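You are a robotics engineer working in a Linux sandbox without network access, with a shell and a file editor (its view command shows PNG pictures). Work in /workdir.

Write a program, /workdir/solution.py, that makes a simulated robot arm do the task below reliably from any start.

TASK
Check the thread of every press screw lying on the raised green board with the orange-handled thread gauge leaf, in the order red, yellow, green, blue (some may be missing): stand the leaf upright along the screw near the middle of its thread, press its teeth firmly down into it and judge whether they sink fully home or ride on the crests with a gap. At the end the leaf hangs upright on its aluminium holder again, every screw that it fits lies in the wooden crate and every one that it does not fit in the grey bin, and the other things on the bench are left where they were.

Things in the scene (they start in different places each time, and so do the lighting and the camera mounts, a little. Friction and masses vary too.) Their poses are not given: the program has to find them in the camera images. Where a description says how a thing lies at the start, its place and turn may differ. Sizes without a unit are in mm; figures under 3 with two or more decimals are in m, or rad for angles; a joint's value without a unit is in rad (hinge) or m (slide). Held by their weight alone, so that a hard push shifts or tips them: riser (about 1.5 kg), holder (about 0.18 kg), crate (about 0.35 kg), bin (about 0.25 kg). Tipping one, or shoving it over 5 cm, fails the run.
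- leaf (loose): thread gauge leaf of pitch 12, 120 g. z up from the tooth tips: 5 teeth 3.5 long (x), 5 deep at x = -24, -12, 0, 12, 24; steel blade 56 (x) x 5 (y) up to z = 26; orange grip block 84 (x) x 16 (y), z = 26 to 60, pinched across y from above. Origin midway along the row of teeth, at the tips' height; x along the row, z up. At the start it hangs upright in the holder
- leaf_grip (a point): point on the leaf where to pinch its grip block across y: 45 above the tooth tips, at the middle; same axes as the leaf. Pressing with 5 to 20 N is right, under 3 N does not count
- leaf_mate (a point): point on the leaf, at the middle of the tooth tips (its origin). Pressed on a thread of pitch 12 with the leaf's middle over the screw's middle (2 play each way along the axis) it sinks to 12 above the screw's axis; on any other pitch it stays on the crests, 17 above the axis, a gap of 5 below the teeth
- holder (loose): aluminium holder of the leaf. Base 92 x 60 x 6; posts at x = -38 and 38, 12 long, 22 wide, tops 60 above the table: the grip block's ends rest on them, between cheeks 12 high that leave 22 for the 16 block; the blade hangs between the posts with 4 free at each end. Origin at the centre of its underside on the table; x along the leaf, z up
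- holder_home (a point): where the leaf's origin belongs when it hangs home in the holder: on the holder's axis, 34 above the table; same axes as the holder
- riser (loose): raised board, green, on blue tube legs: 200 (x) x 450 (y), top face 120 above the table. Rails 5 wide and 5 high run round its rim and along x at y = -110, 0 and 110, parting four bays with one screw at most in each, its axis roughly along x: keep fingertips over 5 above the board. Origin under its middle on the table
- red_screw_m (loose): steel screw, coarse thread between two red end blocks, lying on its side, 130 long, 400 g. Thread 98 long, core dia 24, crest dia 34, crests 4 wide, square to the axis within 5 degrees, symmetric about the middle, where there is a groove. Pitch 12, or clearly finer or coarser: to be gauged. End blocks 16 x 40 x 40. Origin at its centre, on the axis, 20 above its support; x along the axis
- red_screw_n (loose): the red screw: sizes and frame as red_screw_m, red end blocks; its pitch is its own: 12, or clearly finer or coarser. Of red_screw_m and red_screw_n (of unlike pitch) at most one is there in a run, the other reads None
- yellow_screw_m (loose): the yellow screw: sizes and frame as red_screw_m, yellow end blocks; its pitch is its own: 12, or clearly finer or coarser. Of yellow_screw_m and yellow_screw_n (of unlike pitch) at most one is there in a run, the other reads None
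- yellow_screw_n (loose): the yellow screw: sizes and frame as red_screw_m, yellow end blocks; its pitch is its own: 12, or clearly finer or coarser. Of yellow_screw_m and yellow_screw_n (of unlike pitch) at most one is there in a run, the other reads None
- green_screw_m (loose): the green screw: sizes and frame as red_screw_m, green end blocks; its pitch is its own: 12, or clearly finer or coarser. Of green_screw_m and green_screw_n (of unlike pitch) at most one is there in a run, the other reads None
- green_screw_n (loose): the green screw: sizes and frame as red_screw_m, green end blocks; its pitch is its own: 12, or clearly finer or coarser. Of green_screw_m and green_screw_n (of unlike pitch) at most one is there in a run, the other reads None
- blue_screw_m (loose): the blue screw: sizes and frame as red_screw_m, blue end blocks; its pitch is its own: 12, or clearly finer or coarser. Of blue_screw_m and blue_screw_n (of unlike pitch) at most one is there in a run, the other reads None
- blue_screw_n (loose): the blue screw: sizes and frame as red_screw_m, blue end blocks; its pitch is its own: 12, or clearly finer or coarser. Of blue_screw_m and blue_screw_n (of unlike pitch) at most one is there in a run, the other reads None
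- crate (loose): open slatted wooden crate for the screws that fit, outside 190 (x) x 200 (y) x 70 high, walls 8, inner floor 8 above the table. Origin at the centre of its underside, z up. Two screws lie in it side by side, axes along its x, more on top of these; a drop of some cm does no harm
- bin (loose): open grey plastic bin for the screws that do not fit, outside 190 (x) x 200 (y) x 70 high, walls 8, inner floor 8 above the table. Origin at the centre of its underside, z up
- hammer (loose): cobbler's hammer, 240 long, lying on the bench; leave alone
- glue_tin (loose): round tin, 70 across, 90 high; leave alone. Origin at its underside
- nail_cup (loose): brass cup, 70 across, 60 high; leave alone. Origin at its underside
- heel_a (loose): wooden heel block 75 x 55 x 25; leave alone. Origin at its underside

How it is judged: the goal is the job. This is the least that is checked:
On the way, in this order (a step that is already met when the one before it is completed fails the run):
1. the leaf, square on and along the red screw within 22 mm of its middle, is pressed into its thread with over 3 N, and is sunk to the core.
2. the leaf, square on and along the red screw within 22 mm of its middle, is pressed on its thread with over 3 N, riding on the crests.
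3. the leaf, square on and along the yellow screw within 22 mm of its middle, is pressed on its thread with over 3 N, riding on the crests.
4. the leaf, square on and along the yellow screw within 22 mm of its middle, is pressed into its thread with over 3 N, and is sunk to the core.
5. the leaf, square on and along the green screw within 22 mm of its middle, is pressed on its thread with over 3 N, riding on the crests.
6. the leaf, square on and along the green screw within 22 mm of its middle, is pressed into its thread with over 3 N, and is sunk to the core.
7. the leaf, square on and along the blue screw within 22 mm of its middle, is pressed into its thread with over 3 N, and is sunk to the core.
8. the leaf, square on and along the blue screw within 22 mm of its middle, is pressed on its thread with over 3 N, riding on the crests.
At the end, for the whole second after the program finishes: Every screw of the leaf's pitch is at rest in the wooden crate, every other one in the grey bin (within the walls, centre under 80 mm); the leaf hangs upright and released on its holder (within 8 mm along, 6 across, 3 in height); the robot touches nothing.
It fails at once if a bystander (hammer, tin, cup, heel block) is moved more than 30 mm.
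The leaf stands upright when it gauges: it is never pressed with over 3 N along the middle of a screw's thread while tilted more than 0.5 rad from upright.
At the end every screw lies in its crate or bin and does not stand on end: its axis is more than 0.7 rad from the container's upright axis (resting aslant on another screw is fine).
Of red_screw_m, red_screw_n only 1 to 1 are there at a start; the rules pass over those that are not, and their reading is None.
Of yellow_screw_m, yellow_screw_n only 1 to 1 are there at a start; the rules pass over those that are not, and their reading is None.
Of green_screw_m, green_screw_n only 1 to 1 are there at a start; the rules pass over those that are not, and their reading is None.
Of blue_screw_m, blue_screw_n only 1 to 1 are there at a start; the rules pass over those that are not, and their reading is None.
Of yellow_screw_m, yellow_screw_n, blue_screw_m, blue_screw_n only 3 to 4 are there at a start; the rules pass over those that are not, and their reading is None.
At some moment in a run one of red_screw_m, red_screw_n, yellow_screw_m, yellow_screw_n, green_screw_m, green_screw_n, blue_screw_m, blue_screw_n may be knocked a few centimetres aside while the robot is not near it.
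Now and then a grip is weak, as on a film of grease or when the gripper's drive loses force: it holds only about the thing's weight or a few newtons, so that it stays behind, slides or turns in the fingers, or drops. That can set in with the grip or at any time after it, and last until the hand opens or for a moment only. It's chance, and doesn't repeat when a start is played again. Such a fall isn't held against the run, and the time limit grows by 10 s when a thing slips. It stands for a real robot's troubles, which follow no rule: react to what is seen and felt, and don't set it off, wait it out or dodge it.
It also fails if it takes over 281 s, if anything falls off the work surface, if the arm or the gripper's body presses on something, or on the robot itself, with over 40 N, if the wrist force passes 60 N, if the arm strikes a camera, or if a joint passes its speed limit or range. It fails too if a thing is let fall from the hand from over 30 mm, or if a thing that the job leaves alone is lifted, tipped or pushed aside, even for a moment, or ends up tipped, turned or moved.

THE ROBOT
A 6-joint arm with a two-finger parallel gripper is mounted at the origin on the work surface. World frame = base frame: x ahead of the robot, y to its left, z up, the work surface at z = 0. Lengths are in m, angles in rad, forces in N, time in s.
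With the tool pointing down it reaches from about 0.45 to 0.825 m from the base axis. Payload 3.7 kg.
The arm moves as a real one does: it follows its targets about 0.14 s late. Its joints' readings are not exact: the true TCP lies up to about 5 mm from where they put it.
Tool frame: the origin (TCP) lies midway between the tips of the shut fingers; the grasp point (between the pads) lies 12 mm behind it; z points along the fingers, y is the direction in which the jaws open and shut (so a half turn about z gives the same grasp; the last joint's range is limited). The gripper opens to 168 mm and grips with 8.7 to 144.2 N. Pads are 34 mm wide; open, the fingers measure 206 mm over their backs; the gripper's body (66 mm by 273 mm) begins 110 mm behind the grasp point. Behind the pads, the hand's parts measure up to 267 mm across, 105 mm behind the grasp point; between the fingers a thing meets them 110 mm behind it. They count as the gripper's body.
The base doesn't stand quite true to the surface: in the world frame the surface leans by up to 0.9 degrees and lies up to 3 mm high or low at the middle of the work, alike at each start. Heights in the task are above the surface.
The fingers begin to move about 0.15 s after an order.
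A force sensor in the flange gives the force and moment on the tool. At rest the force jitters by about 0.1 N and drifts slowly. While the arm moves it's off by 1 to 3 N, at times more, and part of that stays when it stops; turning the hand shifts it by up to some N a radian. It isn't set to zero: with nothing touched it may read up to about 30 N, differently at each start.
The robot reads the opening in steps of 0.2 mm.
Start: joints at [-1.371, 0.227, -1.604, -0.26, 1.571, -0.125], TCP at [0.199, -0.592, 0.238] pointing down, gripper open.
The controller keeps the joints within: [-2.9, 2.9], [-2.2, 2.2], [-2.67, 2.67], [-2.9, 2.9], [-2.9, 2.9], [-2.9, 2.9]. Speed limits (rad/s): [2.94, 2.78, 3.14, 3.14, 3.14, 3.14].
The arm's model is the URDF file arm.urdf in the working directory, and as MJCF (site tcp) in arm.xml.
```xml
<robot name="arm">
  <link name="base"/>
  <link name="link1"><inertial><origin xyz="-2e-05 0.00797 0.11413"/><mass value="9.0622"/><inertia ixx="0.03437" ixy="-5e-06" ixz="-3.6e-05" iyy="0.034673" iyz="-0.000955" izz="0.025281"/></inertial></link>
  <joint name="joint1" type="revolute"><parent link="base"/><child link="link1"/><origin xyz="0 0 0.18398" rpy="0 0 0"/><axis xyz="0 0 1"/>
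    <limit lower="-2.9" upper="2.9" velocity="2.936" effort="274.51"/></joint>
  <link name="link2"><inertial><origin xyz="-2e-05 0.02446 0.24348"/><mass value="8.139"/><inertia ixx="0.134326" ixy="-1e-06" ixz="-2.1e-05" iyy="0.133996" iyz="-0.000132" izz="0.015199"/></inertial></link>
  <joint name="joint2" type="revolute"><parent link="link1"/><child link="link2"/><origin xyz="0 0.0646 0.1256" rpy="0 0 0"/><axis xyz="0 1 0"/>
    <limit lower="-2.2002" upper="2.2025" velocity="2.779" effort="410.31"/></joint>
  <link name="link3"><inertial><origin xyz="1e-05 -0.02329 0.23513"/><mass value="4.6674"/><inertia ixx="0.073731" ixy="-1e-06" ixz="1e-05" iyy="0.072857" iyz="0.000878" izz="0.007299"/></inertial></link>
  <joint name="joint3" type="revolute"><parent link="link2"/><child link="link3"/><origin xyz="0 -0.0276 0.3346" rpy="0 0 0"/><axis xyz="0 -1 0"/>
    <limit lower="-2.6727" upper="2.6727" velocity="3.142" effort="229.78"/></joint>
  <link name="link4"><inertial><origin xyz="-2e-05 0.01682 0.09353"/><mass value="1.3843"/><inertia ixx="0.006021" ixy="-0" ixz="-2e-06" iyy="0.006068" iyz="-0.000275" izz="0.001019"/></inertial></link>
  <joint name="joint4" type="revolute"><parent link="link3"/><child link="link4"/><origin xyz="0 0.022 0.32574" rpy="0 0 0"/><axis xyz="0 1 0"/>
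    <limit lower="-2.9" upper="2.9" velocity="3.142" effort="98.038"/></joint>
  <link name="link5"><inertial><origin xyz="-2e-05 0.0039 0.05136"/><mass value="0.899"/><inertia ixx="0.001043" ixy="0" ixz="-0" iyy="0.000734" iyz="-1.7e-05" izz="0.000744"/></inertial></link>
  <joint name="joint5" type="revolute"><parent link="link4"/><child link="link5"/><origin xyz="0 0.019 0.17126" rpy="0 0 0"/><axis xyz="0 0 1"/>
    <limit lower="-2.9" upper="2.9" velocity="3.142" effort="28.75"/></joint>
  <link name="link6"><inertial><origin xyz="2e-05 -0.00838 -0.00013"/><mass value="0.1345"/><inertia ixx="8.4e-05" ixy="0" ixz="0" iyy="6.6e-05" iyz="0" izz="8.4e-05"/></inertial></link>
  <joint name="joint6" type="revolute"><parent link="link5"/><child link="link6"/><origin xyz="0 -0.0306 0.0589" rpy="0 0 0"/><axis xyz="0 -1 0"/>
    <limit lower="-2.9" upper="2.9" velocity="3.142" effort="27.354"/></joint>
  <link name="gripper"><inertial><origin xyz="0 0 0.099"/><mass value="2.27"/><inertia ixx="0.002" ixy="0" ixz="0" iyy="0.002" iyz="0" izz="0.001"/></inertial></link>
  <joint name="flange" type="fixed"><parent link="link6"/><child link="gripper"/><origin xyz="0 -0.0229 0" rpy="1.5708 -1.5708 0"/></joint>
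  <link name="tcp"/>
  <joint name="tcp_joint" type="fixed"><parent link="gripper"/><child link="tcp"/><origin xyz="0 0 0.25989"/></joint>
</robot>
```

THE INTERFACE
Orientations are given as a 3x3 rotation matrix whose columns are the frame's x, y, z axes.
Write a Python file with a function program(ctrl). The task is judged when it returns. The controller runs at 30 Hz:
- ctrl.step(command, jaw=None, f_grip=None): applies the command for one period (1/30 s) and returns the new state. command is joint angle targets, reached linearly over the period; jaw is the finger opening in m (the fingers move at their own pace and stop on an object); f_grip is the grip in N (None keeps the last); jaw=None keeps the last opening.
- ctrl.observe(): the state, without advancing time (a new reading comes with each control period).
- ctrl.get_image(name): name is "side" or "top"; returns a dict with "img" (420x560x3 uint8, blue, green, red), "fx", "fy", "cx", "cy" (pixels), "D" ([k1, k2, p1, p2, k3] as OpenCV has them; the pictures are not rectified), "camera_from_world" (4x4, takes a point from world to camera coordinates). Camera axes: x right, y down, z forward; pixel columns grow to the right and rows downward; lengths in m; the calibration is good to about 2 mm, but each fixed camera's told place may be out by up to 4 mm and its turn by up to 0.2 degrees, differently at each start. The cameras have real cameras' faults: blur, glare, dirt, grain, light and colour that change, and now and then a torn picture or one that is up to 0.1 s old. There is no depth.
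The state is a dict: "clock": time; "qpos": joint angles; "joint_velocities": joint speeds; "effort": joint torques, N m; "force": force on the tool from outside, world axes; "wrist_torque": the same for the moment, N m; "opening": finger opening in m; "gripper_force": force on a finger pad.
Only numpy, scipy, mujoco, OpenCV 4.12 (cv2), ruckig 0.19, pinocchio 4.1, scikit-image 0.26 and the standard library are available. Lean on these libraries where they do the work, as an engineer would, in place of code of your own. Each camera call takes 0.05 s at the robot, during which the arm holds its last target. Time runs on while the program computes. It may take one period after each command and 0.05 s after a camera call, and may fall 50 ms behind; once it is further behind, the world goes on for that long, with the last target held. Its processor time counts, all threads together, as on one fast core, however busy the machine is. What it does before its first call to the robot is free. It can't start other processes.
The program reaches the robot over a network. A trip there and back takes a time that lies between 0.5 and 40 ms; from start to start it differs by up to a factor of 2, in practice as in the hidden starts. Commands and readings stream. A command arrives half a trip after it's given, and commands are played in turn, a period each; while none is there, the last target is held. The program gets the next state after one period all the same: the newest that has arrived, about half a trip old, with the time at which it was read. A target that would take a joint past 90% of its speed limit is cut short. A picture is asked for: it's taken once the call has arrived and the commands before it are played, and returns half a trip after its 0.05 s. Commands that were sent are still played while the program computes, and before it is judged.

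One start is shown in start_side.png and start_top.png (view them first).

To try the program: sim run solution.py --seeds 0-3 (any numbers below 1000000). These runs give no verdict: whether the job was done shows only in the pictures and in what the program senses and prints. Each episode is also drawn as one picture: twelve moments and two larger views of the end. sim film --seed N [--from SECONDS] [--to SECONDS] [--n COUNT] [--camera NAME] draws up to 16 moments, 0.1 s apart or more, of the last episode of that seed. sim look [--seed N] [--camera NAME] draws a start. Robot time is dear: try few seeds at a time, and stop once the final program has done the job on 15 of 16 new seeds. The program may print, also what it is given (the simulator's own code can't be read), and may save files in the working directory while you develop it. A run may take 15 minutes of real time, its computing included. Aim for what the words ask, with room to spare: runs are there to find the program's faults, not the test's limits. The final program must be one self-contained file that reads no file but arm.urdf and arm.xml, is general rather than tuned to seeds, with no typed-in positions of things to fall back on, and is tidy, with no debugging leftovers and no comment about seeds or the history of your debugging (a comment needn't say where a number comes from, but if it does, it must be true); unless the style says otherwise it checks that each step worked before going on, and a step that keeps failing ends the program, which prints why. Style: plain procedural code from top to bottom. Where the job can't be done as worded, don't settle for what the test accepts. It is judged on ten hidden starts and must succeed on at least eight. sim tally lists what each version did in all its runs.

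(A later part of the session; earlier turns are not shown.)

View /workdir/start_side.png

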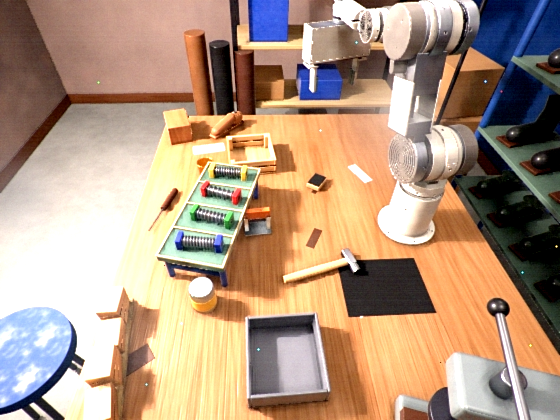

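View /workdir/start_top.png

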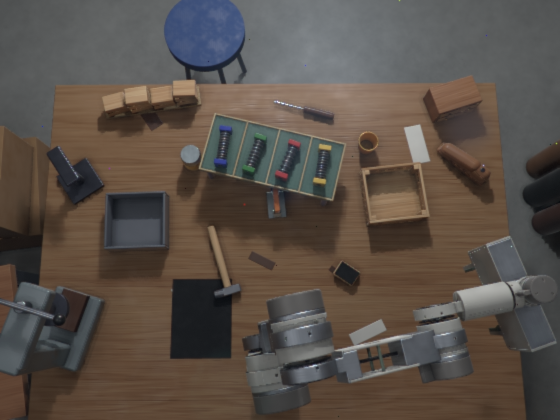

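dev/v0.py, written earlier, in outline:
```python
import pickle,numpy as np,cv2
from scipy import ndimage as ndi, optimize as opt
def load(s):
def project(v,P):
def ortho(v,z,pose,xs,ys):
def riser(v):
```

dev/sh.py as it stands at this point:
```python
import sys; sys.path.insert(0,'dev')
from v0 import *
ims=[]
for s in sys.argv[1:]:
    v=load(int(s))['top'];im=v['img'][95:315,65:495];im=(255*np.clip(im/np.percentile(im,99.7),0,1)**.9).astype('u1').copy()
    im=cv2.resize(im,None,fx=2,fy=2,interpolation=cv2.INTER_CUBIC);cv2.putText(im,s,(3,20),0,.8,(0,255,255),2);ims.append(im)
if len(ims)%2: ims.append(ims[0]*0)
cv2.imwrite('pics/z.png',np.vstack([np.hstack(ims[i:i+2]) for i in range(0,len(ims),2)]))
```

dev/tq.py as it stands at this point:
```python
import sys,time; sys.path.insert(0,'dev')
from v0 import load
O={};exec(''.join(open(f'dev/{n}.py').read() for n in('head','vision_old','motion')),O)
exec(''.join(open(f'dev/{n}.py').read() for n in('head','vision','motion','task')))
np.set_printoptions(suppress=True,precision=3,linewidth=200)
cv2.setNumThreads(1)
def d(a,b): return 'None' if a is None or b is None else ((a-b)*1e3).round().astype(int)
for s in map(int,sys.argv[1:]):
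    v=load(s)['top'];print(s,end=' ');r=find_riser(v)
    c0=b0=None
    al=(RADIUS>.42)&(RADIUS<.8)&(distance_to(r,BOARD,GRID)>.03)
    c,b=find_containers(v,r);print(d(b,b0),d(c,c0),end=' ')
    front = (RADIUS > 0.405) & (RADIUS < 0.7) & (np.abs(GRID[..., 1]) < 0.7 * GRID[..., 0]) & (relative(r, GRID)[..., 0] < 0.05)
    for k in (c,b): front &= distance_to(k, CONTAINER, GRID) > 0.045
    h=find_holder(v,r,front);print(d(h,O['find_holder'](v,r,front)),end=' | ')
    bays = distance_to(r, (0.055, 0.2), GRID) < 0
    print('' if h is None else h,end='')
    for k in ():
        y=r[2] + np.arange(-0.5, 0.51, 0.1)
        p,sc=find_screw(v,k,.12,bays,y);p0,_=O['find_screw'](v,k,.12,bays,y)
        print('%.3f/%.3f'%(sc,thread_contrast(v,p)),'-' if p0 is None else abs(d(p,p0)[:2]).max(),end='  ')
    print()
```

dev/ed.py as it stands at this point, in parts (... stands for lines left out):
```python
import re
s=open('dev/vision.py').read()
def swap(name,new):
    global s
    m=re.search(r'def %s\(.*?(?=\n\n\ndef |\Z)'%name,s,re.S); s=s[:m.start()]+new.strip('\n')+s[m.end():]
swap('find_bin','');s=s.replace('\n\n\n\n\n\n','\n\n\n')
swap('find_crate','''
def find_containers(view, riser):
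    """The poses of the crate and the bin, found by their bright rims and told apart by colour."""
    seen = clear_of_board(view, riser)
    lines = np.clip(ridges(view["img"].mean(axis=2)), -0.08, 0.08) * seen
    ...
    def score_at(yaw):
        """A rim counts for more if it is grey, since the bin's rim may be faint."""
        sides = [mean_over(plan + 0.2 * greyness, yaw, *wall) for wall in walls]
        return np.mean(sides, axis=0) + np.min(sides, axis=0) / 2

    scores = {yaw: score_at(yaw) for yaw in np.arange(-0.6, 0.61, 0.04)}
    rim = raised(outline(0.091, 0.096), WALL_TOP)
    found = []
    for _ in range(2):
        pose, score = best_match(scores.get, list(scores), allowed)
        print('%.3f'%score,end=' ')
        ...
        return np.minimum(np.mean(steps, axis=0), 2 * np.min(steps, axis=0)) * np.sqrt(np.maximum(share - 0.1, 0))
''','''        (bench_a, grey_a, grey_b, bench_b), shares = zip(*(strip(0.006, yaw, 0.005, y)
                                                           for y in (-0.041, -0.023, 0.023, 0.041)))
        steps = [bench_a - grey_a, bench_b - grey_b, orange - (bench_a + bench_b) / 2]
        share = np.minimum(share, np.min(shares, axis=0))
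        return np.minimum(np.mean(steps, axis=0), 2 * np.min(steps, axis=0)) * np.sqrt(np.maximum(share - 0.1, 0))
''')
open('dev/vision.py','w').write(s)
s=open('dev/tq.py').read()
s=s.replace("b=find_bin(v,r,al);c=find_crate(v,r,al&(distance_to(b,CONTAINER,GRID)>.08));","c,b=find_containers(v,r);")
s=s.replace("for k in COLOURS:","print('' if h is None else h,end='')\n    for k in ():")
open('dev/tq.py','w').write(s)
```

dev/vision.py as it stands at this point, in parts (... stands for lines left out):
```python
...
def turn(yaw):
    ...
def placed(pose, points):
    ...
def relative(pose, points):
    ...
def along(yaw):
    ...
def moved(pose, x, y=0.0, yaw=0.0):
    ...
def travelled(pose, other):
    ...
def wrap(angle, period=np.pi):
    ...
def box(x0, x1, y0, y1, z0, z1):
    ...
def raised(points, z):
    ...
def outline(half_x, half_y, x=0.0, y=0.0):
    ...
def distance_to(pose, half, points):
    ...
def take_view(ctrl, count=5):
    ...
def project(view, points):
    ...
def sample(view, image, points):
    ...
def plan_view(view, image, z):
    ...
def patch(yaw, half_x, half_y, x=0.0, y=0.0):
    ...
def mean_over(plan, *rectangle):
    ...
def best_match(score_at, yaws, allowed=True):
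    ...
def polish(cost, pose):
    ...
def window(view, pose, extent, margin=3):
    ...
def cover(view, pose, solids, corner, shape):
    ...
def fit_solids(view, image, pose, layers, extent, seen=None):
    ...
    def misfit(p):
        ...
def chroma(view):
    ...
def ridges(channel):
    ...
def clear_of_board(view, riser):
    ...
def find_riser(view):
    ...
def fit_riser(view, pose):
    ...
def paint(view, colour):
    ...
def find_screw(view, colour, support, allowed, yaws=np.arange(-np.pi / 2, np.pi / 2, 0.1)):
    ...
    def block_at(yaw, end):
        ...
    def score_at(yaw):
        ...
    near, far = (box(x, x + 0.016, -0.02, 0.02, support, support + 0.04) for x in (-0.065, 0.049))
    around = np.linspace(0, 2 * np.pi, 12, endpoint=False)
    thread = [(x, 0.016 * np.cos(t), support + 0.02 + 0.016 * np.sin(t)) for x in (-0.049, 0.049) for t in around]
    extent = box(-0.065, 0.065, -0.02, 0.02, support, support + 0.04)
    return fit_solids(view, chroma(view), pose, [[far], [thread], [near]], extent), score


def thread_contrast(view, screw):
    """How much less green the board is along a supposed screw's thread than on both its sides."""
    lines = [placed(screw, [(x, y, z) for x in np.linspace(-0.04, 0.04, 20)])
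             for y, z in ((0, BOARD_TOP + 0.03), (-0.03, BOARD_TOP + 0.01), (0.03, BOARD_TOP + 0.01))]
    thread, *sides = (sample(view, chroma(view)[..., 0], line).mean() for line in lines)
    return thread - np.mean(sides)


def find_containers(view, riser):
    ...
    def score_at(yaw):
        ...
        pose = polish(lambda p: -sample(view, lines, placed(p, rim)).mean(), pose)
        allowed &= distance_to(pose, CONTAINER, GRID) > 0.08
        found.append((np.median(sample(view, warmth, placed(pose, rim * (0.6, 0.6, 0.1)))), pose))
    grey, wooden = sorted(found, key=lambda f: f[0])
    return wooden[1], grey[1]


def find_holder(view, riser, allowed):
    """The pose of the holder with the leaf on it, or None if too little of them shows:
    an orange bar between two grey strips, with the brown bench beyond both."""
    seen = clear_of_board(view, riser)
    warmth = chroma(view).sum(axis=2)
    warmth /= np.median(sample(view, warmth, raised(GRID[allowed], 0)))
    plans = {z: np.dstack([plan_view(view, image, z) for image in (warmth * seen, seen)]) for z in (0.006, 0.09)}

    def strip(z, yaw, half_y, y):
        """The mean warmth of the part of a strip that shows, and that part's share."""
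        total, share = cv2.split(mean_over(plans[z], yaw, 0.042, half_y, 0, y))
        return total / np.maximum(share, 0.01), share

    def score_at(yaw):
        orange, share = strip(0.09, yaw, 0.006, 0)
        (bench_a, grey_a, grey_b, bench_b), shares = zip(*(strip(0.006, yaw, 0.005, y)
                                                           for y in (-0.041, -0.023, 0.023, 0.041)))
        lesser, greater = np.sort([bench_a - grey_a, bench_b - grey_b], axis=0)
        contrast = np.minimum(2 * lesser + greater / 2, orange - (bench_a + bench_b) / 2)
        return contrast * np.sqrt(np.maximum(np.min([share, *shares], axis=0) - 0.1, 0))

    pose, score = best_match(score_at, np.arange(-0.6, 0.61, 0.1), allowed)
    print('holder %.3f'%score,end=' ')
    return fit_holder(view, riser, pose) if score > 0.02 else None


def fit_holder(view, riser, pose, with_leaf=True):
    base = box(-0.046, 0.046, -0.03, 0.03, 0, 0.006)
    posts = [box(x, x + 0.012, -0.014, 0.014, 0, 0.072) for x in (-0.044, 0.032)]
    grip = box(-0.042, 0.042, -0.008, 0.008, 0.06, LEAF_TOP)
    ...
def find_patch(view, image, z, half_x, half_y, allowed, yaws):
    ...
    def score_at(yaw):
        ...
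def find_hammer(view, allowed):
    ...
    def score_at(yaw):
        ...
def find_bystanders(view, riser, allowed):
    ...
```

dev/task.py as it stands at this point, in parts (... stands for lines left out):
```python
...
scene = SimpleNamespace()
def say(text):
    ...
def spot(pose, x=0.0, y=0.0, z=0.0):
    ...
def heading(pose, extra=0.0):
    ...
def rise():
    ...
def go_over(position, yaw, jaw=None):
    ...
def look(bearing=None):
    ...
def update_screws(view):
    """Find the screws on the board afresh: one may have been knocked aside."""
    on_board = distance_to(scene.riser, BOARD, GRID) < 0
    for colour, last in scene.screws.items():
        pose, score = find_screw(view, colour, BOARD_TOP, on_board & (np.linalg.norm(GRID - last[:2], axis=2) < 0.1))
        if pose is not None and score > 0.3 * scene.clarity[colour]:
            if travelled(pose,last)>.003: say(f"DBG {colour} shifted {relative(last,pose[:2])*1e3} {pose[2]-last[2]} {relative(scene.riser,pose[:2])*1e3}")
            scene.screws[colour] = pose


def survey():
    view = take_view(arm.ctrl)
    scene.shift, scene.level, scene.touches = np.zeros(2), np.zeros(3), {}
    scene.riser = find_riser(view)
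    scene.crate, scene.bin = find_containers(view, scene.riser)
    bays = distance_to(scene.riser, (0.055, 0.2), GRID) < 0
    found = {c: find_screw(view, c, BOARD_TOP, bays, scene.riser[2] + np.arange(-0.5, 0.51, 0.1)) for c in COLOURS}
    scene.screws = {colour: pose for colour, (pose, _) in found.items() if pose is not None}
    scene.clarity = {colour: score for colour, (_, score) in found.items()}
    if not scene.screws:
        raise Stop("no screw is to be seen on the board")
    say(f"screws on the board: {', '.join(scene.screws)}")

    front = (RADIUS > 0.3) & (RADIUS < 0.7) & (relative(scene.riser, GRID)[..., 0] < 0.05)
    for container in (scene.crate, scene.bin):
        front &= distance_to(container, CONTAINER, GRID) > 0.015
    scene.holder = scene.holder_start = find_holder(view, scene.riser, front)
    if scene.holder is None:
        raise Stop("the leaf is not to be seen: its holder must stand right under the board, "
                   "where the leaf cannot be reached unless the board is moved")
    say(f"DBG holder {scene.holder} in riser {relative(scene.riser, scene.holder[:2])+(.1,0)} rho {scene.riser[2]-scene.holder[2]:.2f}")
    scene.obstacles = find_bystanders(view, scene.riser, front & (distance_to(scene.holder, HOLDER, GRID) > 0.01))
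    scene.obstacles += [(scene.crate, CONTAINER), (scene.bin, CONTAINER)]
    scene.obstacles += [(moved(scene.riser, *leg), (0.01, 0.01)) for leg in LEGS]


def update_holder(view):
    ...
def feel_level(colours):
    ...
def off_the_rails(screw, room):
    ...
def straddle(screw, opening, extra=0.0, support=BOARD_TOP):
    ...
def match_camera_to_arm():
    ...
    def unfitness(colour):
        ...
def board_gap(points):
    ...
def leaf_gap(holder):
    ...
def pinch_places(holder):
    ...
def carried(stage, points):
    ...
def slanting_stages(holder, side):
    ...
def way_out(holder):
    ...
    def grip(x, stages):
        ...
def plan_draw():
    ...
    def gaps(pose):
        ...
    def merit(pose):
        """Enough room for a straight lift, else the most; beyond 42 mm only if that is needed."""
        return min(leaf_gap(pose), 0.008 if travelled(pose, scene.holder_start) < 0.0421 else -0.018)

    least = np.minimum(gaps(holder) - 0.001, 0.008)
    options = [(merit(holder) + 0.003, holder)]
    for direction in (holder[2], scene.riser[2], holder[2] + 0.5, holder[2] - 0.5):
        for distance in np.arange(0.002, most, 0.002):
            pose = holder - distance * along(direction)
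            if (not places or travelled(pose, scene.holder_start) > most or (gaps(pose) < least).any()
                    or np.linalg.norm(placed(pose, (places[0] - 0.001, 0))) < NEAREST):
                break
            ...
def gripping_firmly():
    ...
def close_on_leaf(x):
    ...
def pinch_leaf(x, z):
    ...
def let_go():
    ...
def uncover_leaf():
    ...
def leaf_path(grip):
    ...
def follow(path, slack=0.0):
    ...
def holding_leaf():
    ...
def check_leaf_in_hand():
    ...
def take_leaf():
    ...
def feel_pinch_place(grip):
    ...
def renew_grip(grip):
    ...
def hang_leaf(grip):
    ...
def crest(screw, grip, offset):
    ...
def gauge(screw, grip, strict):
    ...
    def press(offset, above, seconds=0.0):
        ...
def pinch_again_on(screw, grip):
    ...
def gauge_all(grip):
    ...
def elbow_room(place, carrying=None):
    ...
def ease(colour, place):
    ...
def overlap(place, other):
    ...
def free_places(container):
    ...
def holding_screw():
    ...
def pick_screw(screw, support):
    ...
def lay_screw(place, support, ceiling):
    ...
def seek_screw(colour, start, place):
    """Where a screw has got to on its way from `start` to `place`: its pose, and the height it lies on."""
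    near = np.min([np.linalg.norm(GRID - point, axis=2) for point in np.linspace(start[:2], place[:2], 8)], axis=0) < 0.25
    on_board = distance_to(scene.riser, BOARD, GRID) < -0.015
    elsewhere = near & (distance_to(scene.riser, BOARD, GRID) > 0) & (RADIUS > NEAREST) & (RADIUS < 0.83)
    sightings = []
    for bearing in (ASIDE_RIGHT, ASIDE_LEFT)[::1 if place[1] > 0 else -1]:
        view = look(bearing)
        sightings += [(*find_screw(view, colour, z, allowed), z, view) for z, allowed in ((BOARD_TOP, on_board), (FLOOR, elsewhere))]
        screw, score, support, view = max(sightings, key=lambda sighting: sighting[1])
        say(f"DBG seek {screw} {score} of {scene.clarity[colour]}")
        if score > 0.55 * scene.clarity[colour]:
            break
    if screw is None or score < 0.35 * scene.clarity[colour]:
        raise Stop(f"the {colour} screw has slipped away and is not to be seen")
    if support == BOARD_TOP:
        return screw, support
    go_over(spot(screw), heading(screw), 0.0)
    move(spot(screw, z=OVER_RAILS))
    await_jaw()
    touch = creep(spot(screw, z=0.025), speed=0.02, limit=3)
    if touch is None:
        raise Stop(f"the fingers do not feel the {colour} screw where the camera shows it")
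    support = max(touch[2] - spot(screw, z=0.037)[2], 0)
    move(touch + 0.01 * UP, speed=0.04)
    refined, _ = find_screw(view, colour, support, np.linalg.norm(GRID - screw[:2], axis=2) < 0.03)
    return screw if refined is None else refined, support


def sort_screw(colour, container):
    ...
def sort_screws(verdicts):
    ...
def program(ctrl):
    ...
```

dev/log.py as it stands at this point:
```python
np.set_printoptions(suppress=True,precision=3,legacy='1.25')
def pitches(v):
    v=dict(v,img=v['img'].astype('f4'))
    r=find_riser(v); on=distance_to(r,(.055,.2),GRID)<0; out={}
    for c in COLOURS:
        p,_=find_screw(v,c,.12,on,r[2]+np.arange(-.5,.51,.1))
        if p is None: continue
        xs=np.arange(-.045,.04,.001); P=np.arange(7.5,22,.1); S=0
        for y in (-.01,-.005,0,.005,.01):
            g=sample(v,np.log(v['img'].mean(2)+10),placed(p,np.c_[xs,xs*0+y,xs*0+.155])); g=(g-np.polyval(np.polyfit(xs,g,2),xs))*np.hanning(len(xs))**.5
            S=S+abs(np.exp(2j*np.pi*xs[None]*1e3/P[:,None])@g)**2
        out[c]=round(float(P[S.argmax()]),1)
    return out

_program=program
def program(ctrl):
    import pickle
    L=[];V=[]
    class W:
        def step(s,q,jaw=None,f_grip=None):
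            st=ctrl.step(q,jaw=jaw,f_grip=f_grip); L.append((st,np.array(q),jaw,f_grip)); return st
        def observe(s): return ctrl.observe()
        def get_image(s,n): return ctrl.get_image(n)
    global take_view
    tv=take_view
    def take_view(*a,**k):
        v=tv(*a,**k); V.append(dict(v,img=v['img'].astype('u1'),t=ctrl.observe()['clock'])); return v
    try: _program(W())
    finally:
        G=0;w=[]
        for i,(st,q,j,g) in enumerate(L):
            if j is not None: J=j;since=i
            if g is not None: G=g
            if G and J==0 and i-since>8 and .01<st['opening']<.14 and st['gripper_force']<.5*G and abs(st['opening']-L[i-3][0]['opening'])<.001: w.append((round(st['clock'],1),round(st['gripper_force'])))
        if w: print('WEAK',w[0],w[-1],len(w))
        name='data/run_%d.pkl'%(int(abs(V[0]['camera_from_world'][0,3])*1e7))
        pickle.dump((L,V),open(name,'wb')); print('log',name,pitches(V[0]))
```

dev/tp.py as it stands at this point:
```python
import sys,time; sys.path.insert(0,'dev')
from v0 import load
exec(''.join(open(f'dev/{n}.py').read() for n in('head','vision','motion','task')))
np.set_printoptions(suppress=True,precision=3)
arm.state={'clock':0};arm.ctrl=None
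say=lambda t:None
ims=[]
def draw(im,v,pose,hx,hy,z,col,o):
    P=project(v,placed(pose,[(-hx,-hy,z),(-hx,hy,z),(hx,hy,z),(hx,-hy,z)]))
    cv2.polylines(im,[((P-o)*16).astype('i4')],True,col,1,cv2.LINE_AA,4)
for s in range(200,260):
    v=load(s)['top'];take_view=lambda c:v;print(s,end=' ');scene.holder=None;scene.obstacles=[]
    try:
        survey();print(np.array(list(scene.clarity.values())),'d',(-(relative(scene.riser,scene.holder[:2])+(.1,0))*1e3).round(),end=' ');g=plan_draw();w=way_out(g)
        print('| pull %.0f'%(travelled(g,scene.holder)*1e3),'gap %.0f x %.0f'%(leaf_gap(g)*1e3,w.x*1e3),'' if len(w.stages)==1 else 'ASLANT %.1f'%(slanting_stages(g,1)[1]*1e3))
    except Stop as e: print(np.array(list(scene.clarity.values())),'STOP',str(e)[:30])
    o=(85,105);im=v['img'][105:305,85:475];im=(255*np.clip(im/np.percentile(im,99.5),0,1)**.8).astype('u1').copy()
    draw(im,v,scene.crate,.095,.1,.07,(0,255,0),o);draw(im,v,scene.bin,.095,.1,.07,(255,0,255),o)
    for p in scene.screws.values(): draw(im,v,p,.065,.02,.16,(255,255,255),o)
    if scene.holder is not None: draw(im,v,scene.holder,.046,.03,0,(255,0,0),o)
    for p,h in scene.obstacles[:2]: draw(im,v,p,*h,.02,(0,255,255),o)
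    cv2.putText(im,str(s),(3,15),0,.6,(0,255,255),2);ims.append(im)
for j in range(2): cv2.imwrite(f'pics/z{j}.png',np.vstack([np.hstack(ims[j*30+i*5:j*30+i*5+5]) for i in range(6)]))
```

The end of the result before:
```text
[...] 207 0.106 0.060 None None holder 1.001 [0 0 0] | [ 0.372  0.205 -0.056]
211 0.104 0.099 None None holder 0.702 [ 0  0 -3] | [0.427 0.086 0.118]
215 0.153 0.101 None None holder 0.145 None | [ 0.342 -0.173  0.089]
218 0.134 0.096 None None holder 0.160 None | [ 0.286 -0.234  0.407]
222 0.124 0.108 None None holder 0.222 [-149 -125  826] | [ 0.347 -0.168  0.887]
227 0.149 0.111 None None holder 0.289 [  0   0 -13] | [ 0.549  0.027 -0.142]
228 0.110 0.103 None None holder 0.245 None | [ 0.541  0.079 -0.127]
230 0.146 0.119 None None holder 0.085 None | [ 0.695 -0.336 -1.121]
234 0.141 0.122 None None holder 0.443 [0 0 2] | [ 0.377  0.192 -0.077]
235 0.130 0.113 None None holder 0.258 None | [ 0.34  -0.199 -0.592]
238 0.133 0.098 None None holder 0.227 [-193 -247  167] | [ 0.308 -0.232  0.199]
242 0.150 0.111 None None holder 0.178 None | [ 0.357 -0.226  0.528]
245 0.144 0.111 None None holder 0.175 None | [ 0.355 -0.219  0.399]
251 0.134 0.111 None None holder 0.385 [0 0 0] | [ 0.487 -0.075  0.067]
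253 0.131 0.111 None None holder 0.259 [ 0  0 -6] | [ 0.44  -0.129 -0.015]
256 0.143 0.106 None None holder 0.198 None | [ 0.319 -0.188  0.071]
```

```bash
cd /workdir; cat > dev/th.py <<'E'
import sys; sys.path.insert(0,'dev')
from v0 import load
exec(''.join(open(f'dev/{n}.py').read() for n in('head','vision','motion')).replace("print('%.3f'%score,end=' ')","pass"))
np.set_printoptions(suppress=True,precision=3,linewidth=200)
T={11:(.523,-.02),222:(.496,-.043),227:(.55,.028),228:(.541,.079),238:(.501,.016),245:(.508,-.02),251:(.487,-.075),253:(.44,-.129),204:(.489,.081),234:(.377,.192)}
for s in (11,222,227,228,238,245,251,253,204,234,2,10,19,20,22,215,218,230,235,242,256):
    view=load(s)['top'];r=find_riser(view)
    al=(RADIUS > 0.4) & (RADIUS < 0.7) & (np.abs(GRID[..., 1]) < 0.7 * GRID[..., 0]) & (relative(r, GRID)[..., 0] < 0.05)
    for k in find_containers(view,r): al &= distance_to(k, CONTAINER, GRID) > 0.045
    seen = clear_of_board(view, r);ch=chroma(view);w=ch.sum(2);n=np.median(sample(view,w,raised(GRID[al],0)));w=w/n
    P={z: np.dstack([plan_view(view, i, z) for i in (w*seen,2*ch[...,0]/n*seen, seen)]) for z in (0.006, 0.09)}
    def strip(z,yaw,h,y):
        a,b,c=cv2.split(mean_over(P[z],yaw,.042,h,0,y));return a/np.maximum(c,.01),b/np.maximum(c,.01),c
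    out=[]
    for yaw in np.arange(-.6,.61,.1):
        o,oa,sh=strip(.09,yaw,.006,0);(A,a,b,B),(Aa,_,_,Ba),shs=zip(*(strip(.006,yaw,.005,y) for y in(-.041,-.023,.023,.041)))
        l,g=np.sort([A-a,B-b],0);q=np.sqrt(np.maximum(np.min([sh,*shs],0)-.1,0))
        out.append([np.minimum(2*l+g/2,o-np.maximum(A,B))*q,np.minimum(2*l+g/2,oa-np.maximum(Aa,Ba))*q,np.minimum(3*l+g/4,oa-np.maximum(Aa,Ba))*q,np.minimum(2*l+g/2,1.5*(oa-np.maximum(Aa,Ba)))*q**.5])
    out=np.max(out,0);near=np.linalg.norm(GRID-T.get(s,(0,0)),axis=2)<.025
    print(s,out[:,near&al].max(1) if s in T else '',out[:,al&~near].max(1))
E
python3 dev/th.py
```

```text
11 [0.183 0.355 0.355 0.788] [0.094 0.159 0.159 0.338]
222 [0.1   0.211 0.211 0.68 ] [0.086 0.106 0.091 0.271]
227 [0.282 0.446 0.446 0.724] [0.137 0.231 0.238 0.395]
228 [0.124 0.124 0.066 0.128] [0.177 0.225 0.223 0.241]
238 [0.104 0.19  0.19  0.567] [0.132 0.143 0.143 0.169]
245 [0.158 0.265 0.265 0.503] [0.068 0.163 0.163 0.27 ]
251 [0.295 0.717 0.717 1.333] [0.057 0.364 0.364 0.632]
253 [0.174 0.359 0.359 0.817] [0.067 0.142 0.142 0.242]
204 [0.212 0.521 0.521 1.016] [0.102 0.401 0.401 0.676]
234 [0.407 0.802 0.802 1.236] [0.329 0.624 0.624 0.961]
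2  [0.053 0.084 0.084 0.1  ]
10  [0.066 0.066 0.059 0.091]
19  [0.028 0.035 0.035 0.044]
20  [0.084 0.111 0.143 0.123]
22  [0.116 0.13  0.093 0.15 ]
215  [0.071 0.071 0.085 0.095]
218  [0.091 0.094 0.1   0.11 ]
230  [0.054 0.075 0.085 0.079]
235  [0.03  0.035 0.032 0.061]
242  [0.026 0.045 0.035 0.069]
256  [0.037 0.052 0.051 0.08 ]
```

```bash
cd /workdir; python3 - <<'E'
import re
s=open('dev/th.py').read()
s=s.replace("(Aa,_,_,Ba)","(Aa,aa,ba,Ba)")
s=re.sub(r"out.append\(.*","R=oa-np.max([Aa,aa,ba,Ba],0);q=q**.5;out.append([R*q,np.minimum(R,l+g)*q,np.minimum(R,l+g+R/4)*q,np.minimum(R,Aa+Ba-aa-ba+R/2)*q])",s)
open('dev/th.py','w').write(s)
E
python3 dev/th.py
```

```text
11 [0.675 0.654 0.675 0.675] [0.283 0.225 0.225 0.255]
222 [0.453 0.453 0.453 0.453] [0.185 0.185 0.185 0.185]
227 [0.641 0.629 0.641 0.641] [0.421 0.263 0.289 0.377]
228 [2.354 0.287 0.769 1.602] [1.944 0.336 0.675 1.371]
238 [0.378 0.378 0.378 0.378] [0.314 0.147 0.171 0.171]
245 [0.335 0.335 0.335 0.335] [0.18 0.18 0.18 0.18]
251 [0.996 0.996 0.996 0.996] [0.421 0.421 0.421 0.421]
253 [0.545 0.545 0.545 0.545] [0.18  0.161 0.161 0.175]
204 [0.678 0.678 0.678 0.678] [0.451 0.451 0.451 0.451]
234 [0.824 0.824 0.824 0.824] [0.641 0.641 0.641 0.641]
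2  [0.167 0.07  0.079 0.118]
10  [0.136 0.103 0.107 0.112]
19  [0.06  0.032 0.036 0.044]
20  [0.711 0.104 0.17  0.354]
22  [0.252 0.17  0.18  0.24 ]
215  [0.25  0.109 0.11  0.129]
218  [0.244 0.105 0.149 0.183]
230  [0.299 0.08  0.097 0.112]
235  [0.08  0.054 0.054 0.054]
242  [0.261 0.067 0.081 0.078]
256  [0.114 0.07  0.071 0.091]
```

```bash
cd /workdir; cat > dev/ed.py <<'E'
import re
s=open('dev/vision.py').read()
def swap(name,new):
    global s
    m=re.search(r'def %s\(.*?(?=\n\n\ndef |\n\n\n# ---|\Z)'%name,s,re.S); s=s[:m.start()]+new.strip('\n')+s[m.end():]
s=s.replace("        print('%.3f'%score,end=' ')\n","")
swap('find_holder','''
def find_holder(view, riser, allowed):
    """The pose of the holder with the leaf on it, or None if too little of them shows:
    an orange bar between two grey strips, with the brown bench beyond both."""
    seen = clear_of_board(view, riser)
    tints = chroma(view)
    redness, warmth = 2 * tints[..., 0], tints.sum(axis=2)
    usual = max(np.median(sample(view, warmth, raised(GRID[allowed], 0))), 0.06)
    plans = {z: np.dstack([plan_view(view, image * seen, z) for image in (redness / usual, warmth / usual, 1)])
             for z in (0.006, 0.09)}

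    def strip(z, yaw, y):
        """The mean redness and warmth of the part of a strip that shows, and that part's share."""
        red, warm, share = cv2.split(mean_over(plans[z], yaw, 0.042, 0.0055, 0, y))
        return red / np.maximum(share, 0.01), warm / np.maximum(share, 0.01), share

    def score_at(yaw):
        red, warm, share = zip(strip(0.09, yaw, 0), *(strip(0.006, yaw, y) for y in (-0.023, 0.023, -0.041, 0.041)))
        orange = red[0] - np.max(red[1:], axis=0)
        grey = warm[3] + warm[4] - warm[1] - warm[2]
        return np.minimum(orange, grey + orange / 4) * np.maximum(np.min(share, axis=0) - 0.1, 0) ** 0.25

    pose, score = best_match(score_at, np.arange(-0.6, 0.61, 0.1), allowed)
    return fit_holder(view, riser, pose) if score > 0.25 else None
''')
swap('thread_contrast','''
def shows_thread(view, screw):
    """Whether the board is less green along a supposed screw's thread than on both its sides."""
    lines = [placed(screw, [(x, y, z) for x in np.linspace(-0.04, 0.04, 20)])
             for y, z in ((0, BOARD_TOP + 0.03), (-0.03, BOARD_TOP + 0.01), (0.03, BOARD_TOP + 0.01))]
    thread, *sides = (sample(view, chroma(view)[..., 0], line).mean() for line in lines)
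    return thread - np.mean(sides) > 0.008


def find_screws(view, riser):
    """The pose and clarity of each screw on the board. Of two colours that claim one bay the clearer has it."""
    bays = distance_to(riser, (0.055, 0.2), GRID) < 0
    claims = {c: find_screw(view, c, BOARD_TOP, bays, riser[2] + np.arange(-0.5, 0.51, 0.1)) for c in COLOURS}
    return {colour: (pose, score) for colour, (pose, score) in claims.items()
            if score > 0.02 and (score > 0.08 or shows_thread(view, pose))
            and not any(rival > score and abs(relative(riser, other[:2])[1] - relative(riser, pose[:2])[1]) < 0.04
                        for other, rival in claims.values())}
''')
open('dev/vision.py','w').write(s)
s=open('dev/task.py').read()
s=s.replace('''    bays = distance_to(scene.riser, (0.055, 0.2), GRID) < 0
    found = {c: find_screw(view, c, BOARD_TOP, bays, scene.riser[2] + np.arange(-0.5, 0.51, 0.1)) for c in COLOURS}
    scene.screws = {colour: pose for colour, (pose, _) in found.items() if pose is not None}
''','''    found = find_screws(view, scene.riser)
    scene.screws = {colour: pose for colour, (pose, _) in found.items()}
''')
s=s.replace("if pose is not None and score > 0.3 * scene.clarity[colour]:","if score > 0.3 * scene.clarity[colour]:")
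s=s.replace('''    front = (RADIUS > 0.3) & (RADIUS < 0.7) & (relative(scene.riser, GRID)[..., 0] < 0.05)
    for container in (scene.crate, scene.bin):
        front &= distance_to(container, CONTAINER, GRID) > 0.015
    scene.holder = scene.holder_start = find_holder(view, scene.riser, front)
''','''    to_containers = np.minimum(*(distance_to(c, CONTAINER, GRID) for c in (scene.crate, scene.bin)))
    front = (RADIUS > 0.3) & (RADIUS < 0.7) & (relative(scene.riser, GRID)[..., 0] < 0.05) & (to_containers > 0.015)
    in_reach = front & (RADIUS > NEAREST) & (np.abs(GRID[..., 1]) < 0.7 * GRID[..., 0]) & (to_containers > 0.035)
    scene.holder = scene.holder_start = find_holder(view, scene.riser, in_reach)
''')
s=s.replace("if screw is None or score < 0.35","if score < 0.35")
s=s.replace('''    refined, _ = find_screw(view, colour, support, np.linalg.norm(GRID - screw[:2], axis=2) < 0.03)
    return screw if refined is None else refined, support''','''    return find_screw(view, colour, support, np.linalg.norm(GRID - screw[:2], axis=2) < 0.03)[0], support''')
s=s.replace('''            if (not places or travelled(pose, scene.holder_start) > most or (gaps(pose) < least).any()
                    or np.linalg.norm(placed(pose, (places[0] - 0.001, 0))) < NEAREST):
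''','''            if (not places or not pinch_places(pose) or travelled(pose, scene.holder_start) > most
                    or (gaps(pose) < least).any()):
''')
open('dev/task.py','w').write(s)
s=open('dev/log.py').read()
s=s.replace("for c in COLOURS:\n        p,_=find_screw(v,c,.12,on,r[2]+np.arange(-.5,.51,.1))\n        if p is None: continue\n","for c,(p,_) in find_screws(v,r).items():\n")
open('dev/log.py','w').write(s)
s=open('dev/tp.py').read()
s=s.replace("for s in range(200,260):","for s in map(int,sys.argv[1:]):").replace("for j in range(2): cv2.imwrite","if len(ims)==60:\n  for j in range(2): cv2.imwrite").replace("print('| pull","print('r %.3f'%np.hypot(*scene.holder[:2]),'| pull").replace("ims=[]","ims=[];cv2.setNumThreads(1)").replace("'STOP',","'STOP',scene.holder,")
open('dev/tp.py','w').write(s)
E
python3 dev/ed.py; rm /tmp/o_*;(seq 0 23; seq 200 259) | OMP_NUM_THREADS=1 OPENBLAS_NUM_THREADS=1 xargs -n 21 -P 4 sh -c 'python3 dev/tp.py "$@" > /tmp/o_$1.txt 2>&1' _ ; cat /tmp/o_*.txt | sort -n
```

```text
0 [0.192 0.118 0.261 0.255] d [49. 48.] r 0.437 | pull 0 gap 7 x 0 
1 [0.328 0.202 0.261 0.247] d [107.  74.] r 0.492 | pull 0 gap 64 x 0 
2 [0.337 0.167 0.167 0.265] STOP None the leaf is not to be seen: it
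3 [0.276 0.18  0.222 0.238] d [  37. -103.] r 0.482 | pull 16 gap 10 x 0 
4 [0.333 0.216 0.23 ] d [ -1. -66.] r 0.465 | pull 42 gap -1 x 0 ASLANT 3.3
5 [0.319 0.204 0.191 0.227] d [  39. -106.] r 0.559 | pull 12 gap 9 x 0 
6 [0.312 0.174 0.231 0.241] d [ -46. -288.] r 0.567 | pull 0 gap 52 x 0 
7 [0.315 0.162 0.256 0.238] d [38. 59.] r 0.445 | pull 14 gap 9 x 0 
8 [0.312 0.205 0.213] d [58. 24.] r 0.474 | pull 0 gap 16 x 0 
9 [0.283 0.129 0.222 0.149] d [ 57. 122.] r 0.552 | pull 0 gap 15 x 0 
10 [0.336 0.227 0.212] STOP None the leaf is not to be seen: it
11 [0.18  0.112 0.05  0.17 ] d [-31.  67.] [0.18  0.112 0.05  0.17 ] STOP [ 0.523 -0.02   0.025] the leaf stands too far under 
12 [0.363 0.163 0.254] d [175. -99.] r 0.441 | pull 0 gap 132 x 0 
13 [0.293 0.163 0.199 0.153] d [10.  0.] r 0.498 | pull 42 gap 9 x 0 
14 [0.289 0.189 0.156] d [34. -5.] r 0.428 | pull 18 gap 9 x 0 
15 [0.275 0.224 0.23 ] d [47. 96.] r 0.519 | pull 4 gap 8 x 0 
16 [0.27  0.16  0.179 0.201] d [ 88. -97.] r 0.457 | pull 0 gap 45 x 0 
17 [0.301 0.181 0.253 0.206] d [  7. -69.] r 0.515 | pull 42 gap 7 x 0 
18 [0.306 0.156 0.232 0.206] d [  7. -38.] r 0.476 | pull 42 gap 7 x 0 
19 [0.299 0.154 0.203 0.215] STOP None the leaf is not to be seen: it
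20 [0.289 0.196 0.266 0.242] STOP None the leaf is not to be seen: it
21 [0.286 0.24  0.245] d [ 18. -78.] r 0.562 | pull 36 gap 9 x 0 
22 [0.362 0.181 0.255 0.255] STOP None the leaf is not to be seen: it
23 [0.247 0.133 0.227 0.162] d [ 33. 100.] r 0.513 | pull 20 gap 10 x 0 
200 [0.296 0.182 0.184] d [189. -67.] r 0.432 | pull 0 gap 146 x 0 
201 [0.307 0.246 0.177] d [172. -61.] r 0.446 | pull 0 gap 129 x 0 
202 [0.361 0.22  0.245] d [ 66. 288.] r 0.479 | pull 0 gap 61 x 0 
203 [0.318 0.166 0.246 0.216] d [30. 34.] r 0.480 | pull 22 gap 9 x 0 
204 [0.11  0.169 0.102 0.207] d [-5. 16.] r 0.496 | pull 42 gap -6 x -1 ASLANT 2.7
205 [0.292 0.177 0.206] d [ 49. -68.] r 0.465 | pull 0 gap 6 x 0 
206 [0.206 0.161 0.249 0.173] d [70.  3.] r 0.467 | pull 0 gap 28 x 0 
207 [0.317 0.165 0.248 0.254] d [  69. -259.] r 0.425 | pull 0 gap 35 x 0 
208 [0.243 0.154 0.157 0.199] d [ 7. 64.] r 0.553 | pull 42 gap 9 x 0 
209 [0.333 0.155 0.223 0.264] d [130.  -8.] r 0.436 | pull 0 gap 87 x 0 
210 [0.235 0.16  0.217 0.186] d [ 112. -146.] r 0.430 | pull 0 gap 70 x 0 
211 [0.121 0.118 0.165 0.064] d [ 2. 13.] r 0.435 | pull 38 gap -2 x 0 ASLANT 3.2
212 [0.345 0.179 0.238 0.223] d [137. -76.] r 0.444 | pull 0 gap 95 x 0 
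213 [0.26  0.195 0.146] d [ 37. 100.] r 0.500 | pull 14 gap 9 x 0 
214 [0.319 0.181 0.228 0.262] d [ 95. 152.] r 0.522 | pull 0 gap 52 x 0 
215 [0.319 0.263 0.199] STOP None the leaf is not to be seen: it
216 [0.348 0.176 0.24  0.233] d [142. 192.] r 0.484 | pull 0 gap 99 x 0 
217 [0.28  0.139 0.177 0.182] d [  59. -104.] r 0.530 | pull 0 gap 17 x 0 
218 [0.209 0.137 0.101 0.129] STOP None the leaf is not to be seen: it
219 [0.327 0.137 0.224 0.18 ] d [33. 62.] r 0.560 | pull 18 gap 9 x 0 
220 [0.308 0.184 0.242 0.242] d [128. 228.] r 0.481 | pull 0 gap 85 x 0 
221 [0.37  0.17  0.256 0.27 ] d [93. 44.] r 0.487 | pull 0 gap 50 x 0 
222 [0.333 0.181 0.23  0.222] d [-35.  58.] [0.333 0.181 0.23  0.222] STOP [ 0.496 -0.043  0.057] the leaf stands too far under 
223 [0.268 0.148 0.278 0.178] d [61. 59.] r 0.472 | pull 0 gap 18 x 0 
224 [0.317 0.179 0.211 0.252] d [99.  3.] r 0.427 | pull 0 gap 56 x 0 
225 [0.338 0.164 0.226 0.247] d [  30. -107.] r 0.486 | pull 22 gap 9 x 0 
226 [0.311 0.166 0.231 0.233] d [115. -49.] r 0.458 | pull 0 gap 73 x 0 
227 [0.366 0.147 0.218 0.222] d [-14.   5.] r 0.550 | pull 42 gap -14 x -11 ASLANT 1.7
228 [0.175 0.135 0.091 0.143] d [ 28. -56.] r 0.548 | pull 24 gap 9 x 0 
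229 [0.299 0.15  0.256 0.245] d [-0. 72.] r 0.499 | pull 42 gap -0 x 0 ASLANT 3.3
230 [0.325 0.169 0.237 0.238] STOP None the leaf is not to be seen: it
231 [0.29  0.164 0.23  0.206] d [ 69. -78.] r 0.434 | pull 0 gap 27 x 0 
232 [0.299 0.207 0.221 0.238] d [ 91. -90.] r 0.451 | pull 0 gap 48 x 0 
233 [0.267 0.192 0.253 0.203] d [ 6. 27.] r 0.528 | pull 42 gap 5 x 0 
234 [0.286 0.16  0.266] d [ 171. -239.] r 0.423 | pull 0 gap 130 x 0 
235 [0.341 0.158 0.246 0.258] STOP None the leaf is not to be seen: it
236 [0.311 0.129 0.174 0.181] d [ 82. -58.] r 0.462 | pull 0 gap 39 x 0 
237 [0.321 0.181 0.206 0.25 ] d [  5. -15.] r 0.483 | pull 42 gap 5 x 0 
238 [0.183 0.127 0.173 0.15 ] d [-28.   6.] r 0.501 | pull 46 gap -24 x -21 ASLANT 0.7
239 [0.189 0.075 0.175] d [38. 34.] r 0.540 | pull 12 gap 8 x 0 
240 [0.294 0.158 0.202 0.214] d [ 45. -71.] r 0.486 | pull 6 gap 10 x 0 
241 [0.291 0.161 0.153 0.233] d [  7. -28.] r 0.498 | pull 42 gap 5 x 0 
242 [0.317 0.23  0.24 ] STOP None the leaf is not to be seen: it
243 [0.27  0.133 0.229 0.221] d [-2. -1.] [0.27  0.133 0.229 0.221] STOP [0.436 0.003 0.108] the leaf stands too far under 
244 [0.301 0.19  0.156] d [  67. -106.] r 0.578 | pull 0 gap 24 x 0 
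245 [0.292 0.136 0.222 0.135] d [  -3. -109.] r 0.509 | pull 42 gap -4 x 0 ASLANT 3.0
246 [0.323 0.155 0.247 0.249] d [ 81. -21.] r 0.437 | pull 0 gap 39 x 0 
247 [0.225 0.146 0.133 0.241] d [15. 24.] r 0.486 | pull 40 gap 9 x 0 
248 [0.132 0.115 0.135] d [55.  8.] r 0.442 | pull 0 gap 13 x 0 
249 [0.261 0.145 0.128 0.11 ] d [ 13. 140.] r 0.501 | pull 32 gap 2 x 0 ASLANT 3.5
250 [0.283 0.137 0.148 0.23 ] d [  23. -138.] r 0.557 | pull 20 gap 1 x 0 ASLANT 3.4
251 [0.156 0.139 0.18  0.111] d [-11. 128.] r 0.492 | pull 42 gap -11 x -12 ASLANT 2.1
252 [0.358 0.177 0.233 0.224] d [-12. -57.] [0.358 0.177 0.233 0.224] STOP [0.5   0.063 0.032] the leaf stands too far under 
253 [0.343 0.166 0.267 0.269] d [-15.  46.] r 0.458 | pull 42 gap -15 x -14 ASLANT 1.6
254 [0.308 0.174 0.197 0.255] d [17. 45.] r 0.520 | pull 36 gap 9 x 0 
255 [0.262 0.164 0.223 0.147] d [  19. -113.] r 0.555 | pull 32 gap 8 x 0 
256 [0.26  0.17  0.183] STOP None the leaf is not to be seen: it
257 [0.325 0.189 0.242 0.254] d [ 75. 161.] r 0.526 | pull 0 gap 33 x 0 
258 [0.309 0.105 0.239 0.233] d [44. 91.] r 0.436 | pull 0 gap 6 x 0 
259 [0.338 0.173 0.25 ] d [68. 66.] r 0.491 | pull 0 gap 25 x 0
```

```bash
cd /workdir; cat > dev/t3.py <<'E'
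import sys; sys.path.insert(0,'dev')
from v0 import load
exec(''.join(open(f'dev/{n}.py').read() for n in('head','vision','motion','task')))
np.set_printoptions(suppress=True,precision=3);say=lambda t:None;arm.ctrl=None
for s in (243,252,222,11):
    v=load(s)['top'];take_view=lambda c:v;survey();h=scene.holder;print(s,h,scene.riser,[o[0] for o in scene.obstacles[:2]])
    for d in (0,.01,.02,.03,.04,.046):
      for a in (h[2],scene.riser[2]):
        p=h-d*along(a);pp=pinch_places(p);print(' ',d,'%.2f'%a,pp[:1],pp[-1:],'%.3f'%leaf_gap(p),bool(way_out(p)),np.array([distance_to(o,hf,placed(p,outline(*HOLDER))).min() for o,hf in scene.obstacles])[:2])
E
python3 dev/t3.py;python3 dev/sh.py 252 243
```

View /workdir/pics/z.png

```text
243 [0.436 0.003 0.108] [ 0.531 -0.021 -0.243] [array([0.348, 0.224, 0.   ]), array([ 0.288, -0.224,  0.78 ])]
  0 0.11 [np.float64(-0.036000000000000004)] [np.float64(-0.039)] -0.044 False [0.172 0.176]
  0 -0.24 [np.float64(-0.036000000000000004)] [np.float64(-0.039)] -0.044 False [0.172 0.176]
  0.01 0.11 [np.float64(-0.026000000000000002)] [np.float64(-0.029)] -0.035 False [0.173 0.17 ]
  0.01 -0.24 [np.float64(-0.025)] [np.float64(-0.03)] -0.034 False [0.169 0.173]
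  0.02 0.11 [np.float64(-0.016)] [np.float64(-0.019)] -0.025 False [0.174 0.164]
  0.02 -0.24 [np.float64(-0.015)] [np.float64(-0.02)] -0.024 False [0.167 0.17 ]
  0.03 0.11 [np.float64(-0.006)] [np.float64(-0.009000000000000001)] -0.016 False [0.175 0.158]
  0.03 -0.24 [np.float64(-0.004)] [np.float64(-0.01)] -0.014 False [0.165 0.168]
  0.04 0.11 [] [] -0.007 False [0.176 0.153]
  0.04 -0.24 [np.float64(0.0)] [np.float64(-0.001)] -0.004 False [0.162 0.167]
  0.046 0.11 [] [] -0.001 False [0.177 0.15 ]
  0.046 -0.24 [] [] 0.002 False [0.161 0.166]
252 [0.5   0.063 0.032] [ 0.556 -0.025 -0.43 ] [array([0.312, 0.196, 0.07 ]), array([ 0.296, -0.204,  1.04 ])]
  0 0.03 [] [] -0.053 False [0.1   0.246]
  0 -0.43 [] [] -0.053 False [0.1   0.246]
  0.01 0.03 [np.float64(-0.042)] [np.float64(-0.051000000000000004)] -0.044 False [0.099 0.241]
  0.01 -0.43 [np.float64(-0.041)] [np.float64(-0.051000000000000004)] -0.043 False [0.095 0.245]
  0.02 0.03 [np.float64(-0.032)] [np.float64(-0.051000000000000004)] -0.035 False [0.099 0.235]
  0.02 -0.43 [np.float64(-0.03)] [np.float64(-0.051000000000000004)] -0.033 False [0.09  0.244]
  0.03 0.03 [np.float64(-0.022)] [np.float64(-0.051000000000000004)] -0.026 True [0.099 0.23 ]
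  0.03 -0.43 [np.float64(-0.018000000000000002)] [np.float64(-0.051000000000000004)] -0.023 True [0.085 0.243]
  0.04 0.03 [np.float64(-0.012)] [np.float64(-0.051000000000000004)] -0.018 True [0.098 0.225]
  0.04 -0.43 [np.float64(-0.007)] [np.float64(-0.051000000000000004)] -0.013 True [0.081 0.242]
  0.046 0.03 [np.float64(-0.006)] [np.float64(-0.051000000000000004)] -0.012 True [0.098 0.221]
  0.046 -0.43 [np.float64(-0.001)] [np.float64(-0.051000000000000004)] -0.007 True [0.078 0.241]
222 [ 0.496 -0.043  0.057] [0.558 0.019 0.068] [array([0.312, 0.208, 2.87 ]), array([ 0.344, -0.176,  0.78 ])]
  0 0.06 [] [] -0.077 False [0.178 0.109]
  0 0.07 [] [] -0.077 False [0.178 0.109]
  0.01 0.06 [np.float64(-0.046)] [np.float64(-0.051000000000000004)] -0.067 False [0.178 0.102]
  0.01 0.07 [np.float64(-0.046)] [np.float64(-0.051000000000000004)] -0.067 False [0.178 0.102]
  0.02 0.06 [np.float64(-0.036000000000000004)] [np.float64(-0.051000000000000004)] -0.057 False [0.178 0.094]
  0.02 0.07 [np.float64(-0.036000000000000004)] [np.float64(-0.051000000000000004)] -0.057 False [0.178 0.094]
  0.03 0.06 [np.float64(-0.026000000000000002)] [np.float64(-0.051000000000000004)] -0.047 False [0.178 0.087]
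  0.03 0.07 [np.float64(-0.026000000000000002)] [np.float64(-0.051000000000000004)] -0.047 False [0.178 0.087]
  0.04 0.06 [np.float64(-0.016)] [np.float64(-0.051000000000000004)] -0.037 False [0.178 0.079]
  0.04 0.07 [np.float64(-0.016)] [np.float64(-0.051000000000000004)] -0.037 False [0.178 0.079]
  0.046 0.06 [np.float64(-0.01)] [np.float64(-0.051000000000000004)] -0.031 False [0.178 0.075]
  0.046 0.07 [np.float64(-0.01)] [np.float64(-0.051000000000000004)] -0.031 False [0.178 0.074]
11 [ 0.523 -0.02   0.025] [ 0.592  0.046 -0.013] [array([0.328, 0.188, 3.01 ]), array([ 0.336, -0.172,  3.12 ])]
  0 0.03 [] [] -0.074 False [0.151 0.139]
  0 -0.01 [] [] -0.074 False [0.151 0.139]
  0.01 0.03 [np.float64(-0.044)] [np.float64(-0.051000000000000004)] -0.064 False [0.15  0.131]
  0.01 -0.01 [np.float64(-0.044)] [np.float64(-0.051000000000000004)] -0.064 False [0.15  0.132]
  0.02 0.03 [np.float64(-0.034)] [np.float64(-0.051000000000000004)] -0.054 False [0.15  0.124]
  0.02 -0.01 [np.float64(-0.034)] [np.float64(-0.051000000000000004)] -0.054 False [0.149 0.125]
  0.03 0.03 [np.float64(-0.024)] [np.float64(-0.051000000000000004)] -0.044 False [0.15  0.118]
  0.03 -0.01 [np.float64(-0.024)] [np.float64(-0.051000000000000004)] -0.044 False [0.149 0.119]
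  0.04 0.03 [np.float64(-0.014)] [np.float64(-0.051000000000000004)] -0.034 False [0.15  0.112]
  0.04 -0.01 [np.float64(-0.014)] [np.float64(-0.051000000000000004)] -0.034 False [0.148 0.113]
  0.046 0.03 [np.float64(-0.008)] [np.float64(-0.051000000000000004)] -0.028 True [0.15  0.108]
  0.046 -0.01 [np.float64(-0.008)] [np.float64(-0.051000000000000004)] -0.028 True [0.148 0.11 ]
```

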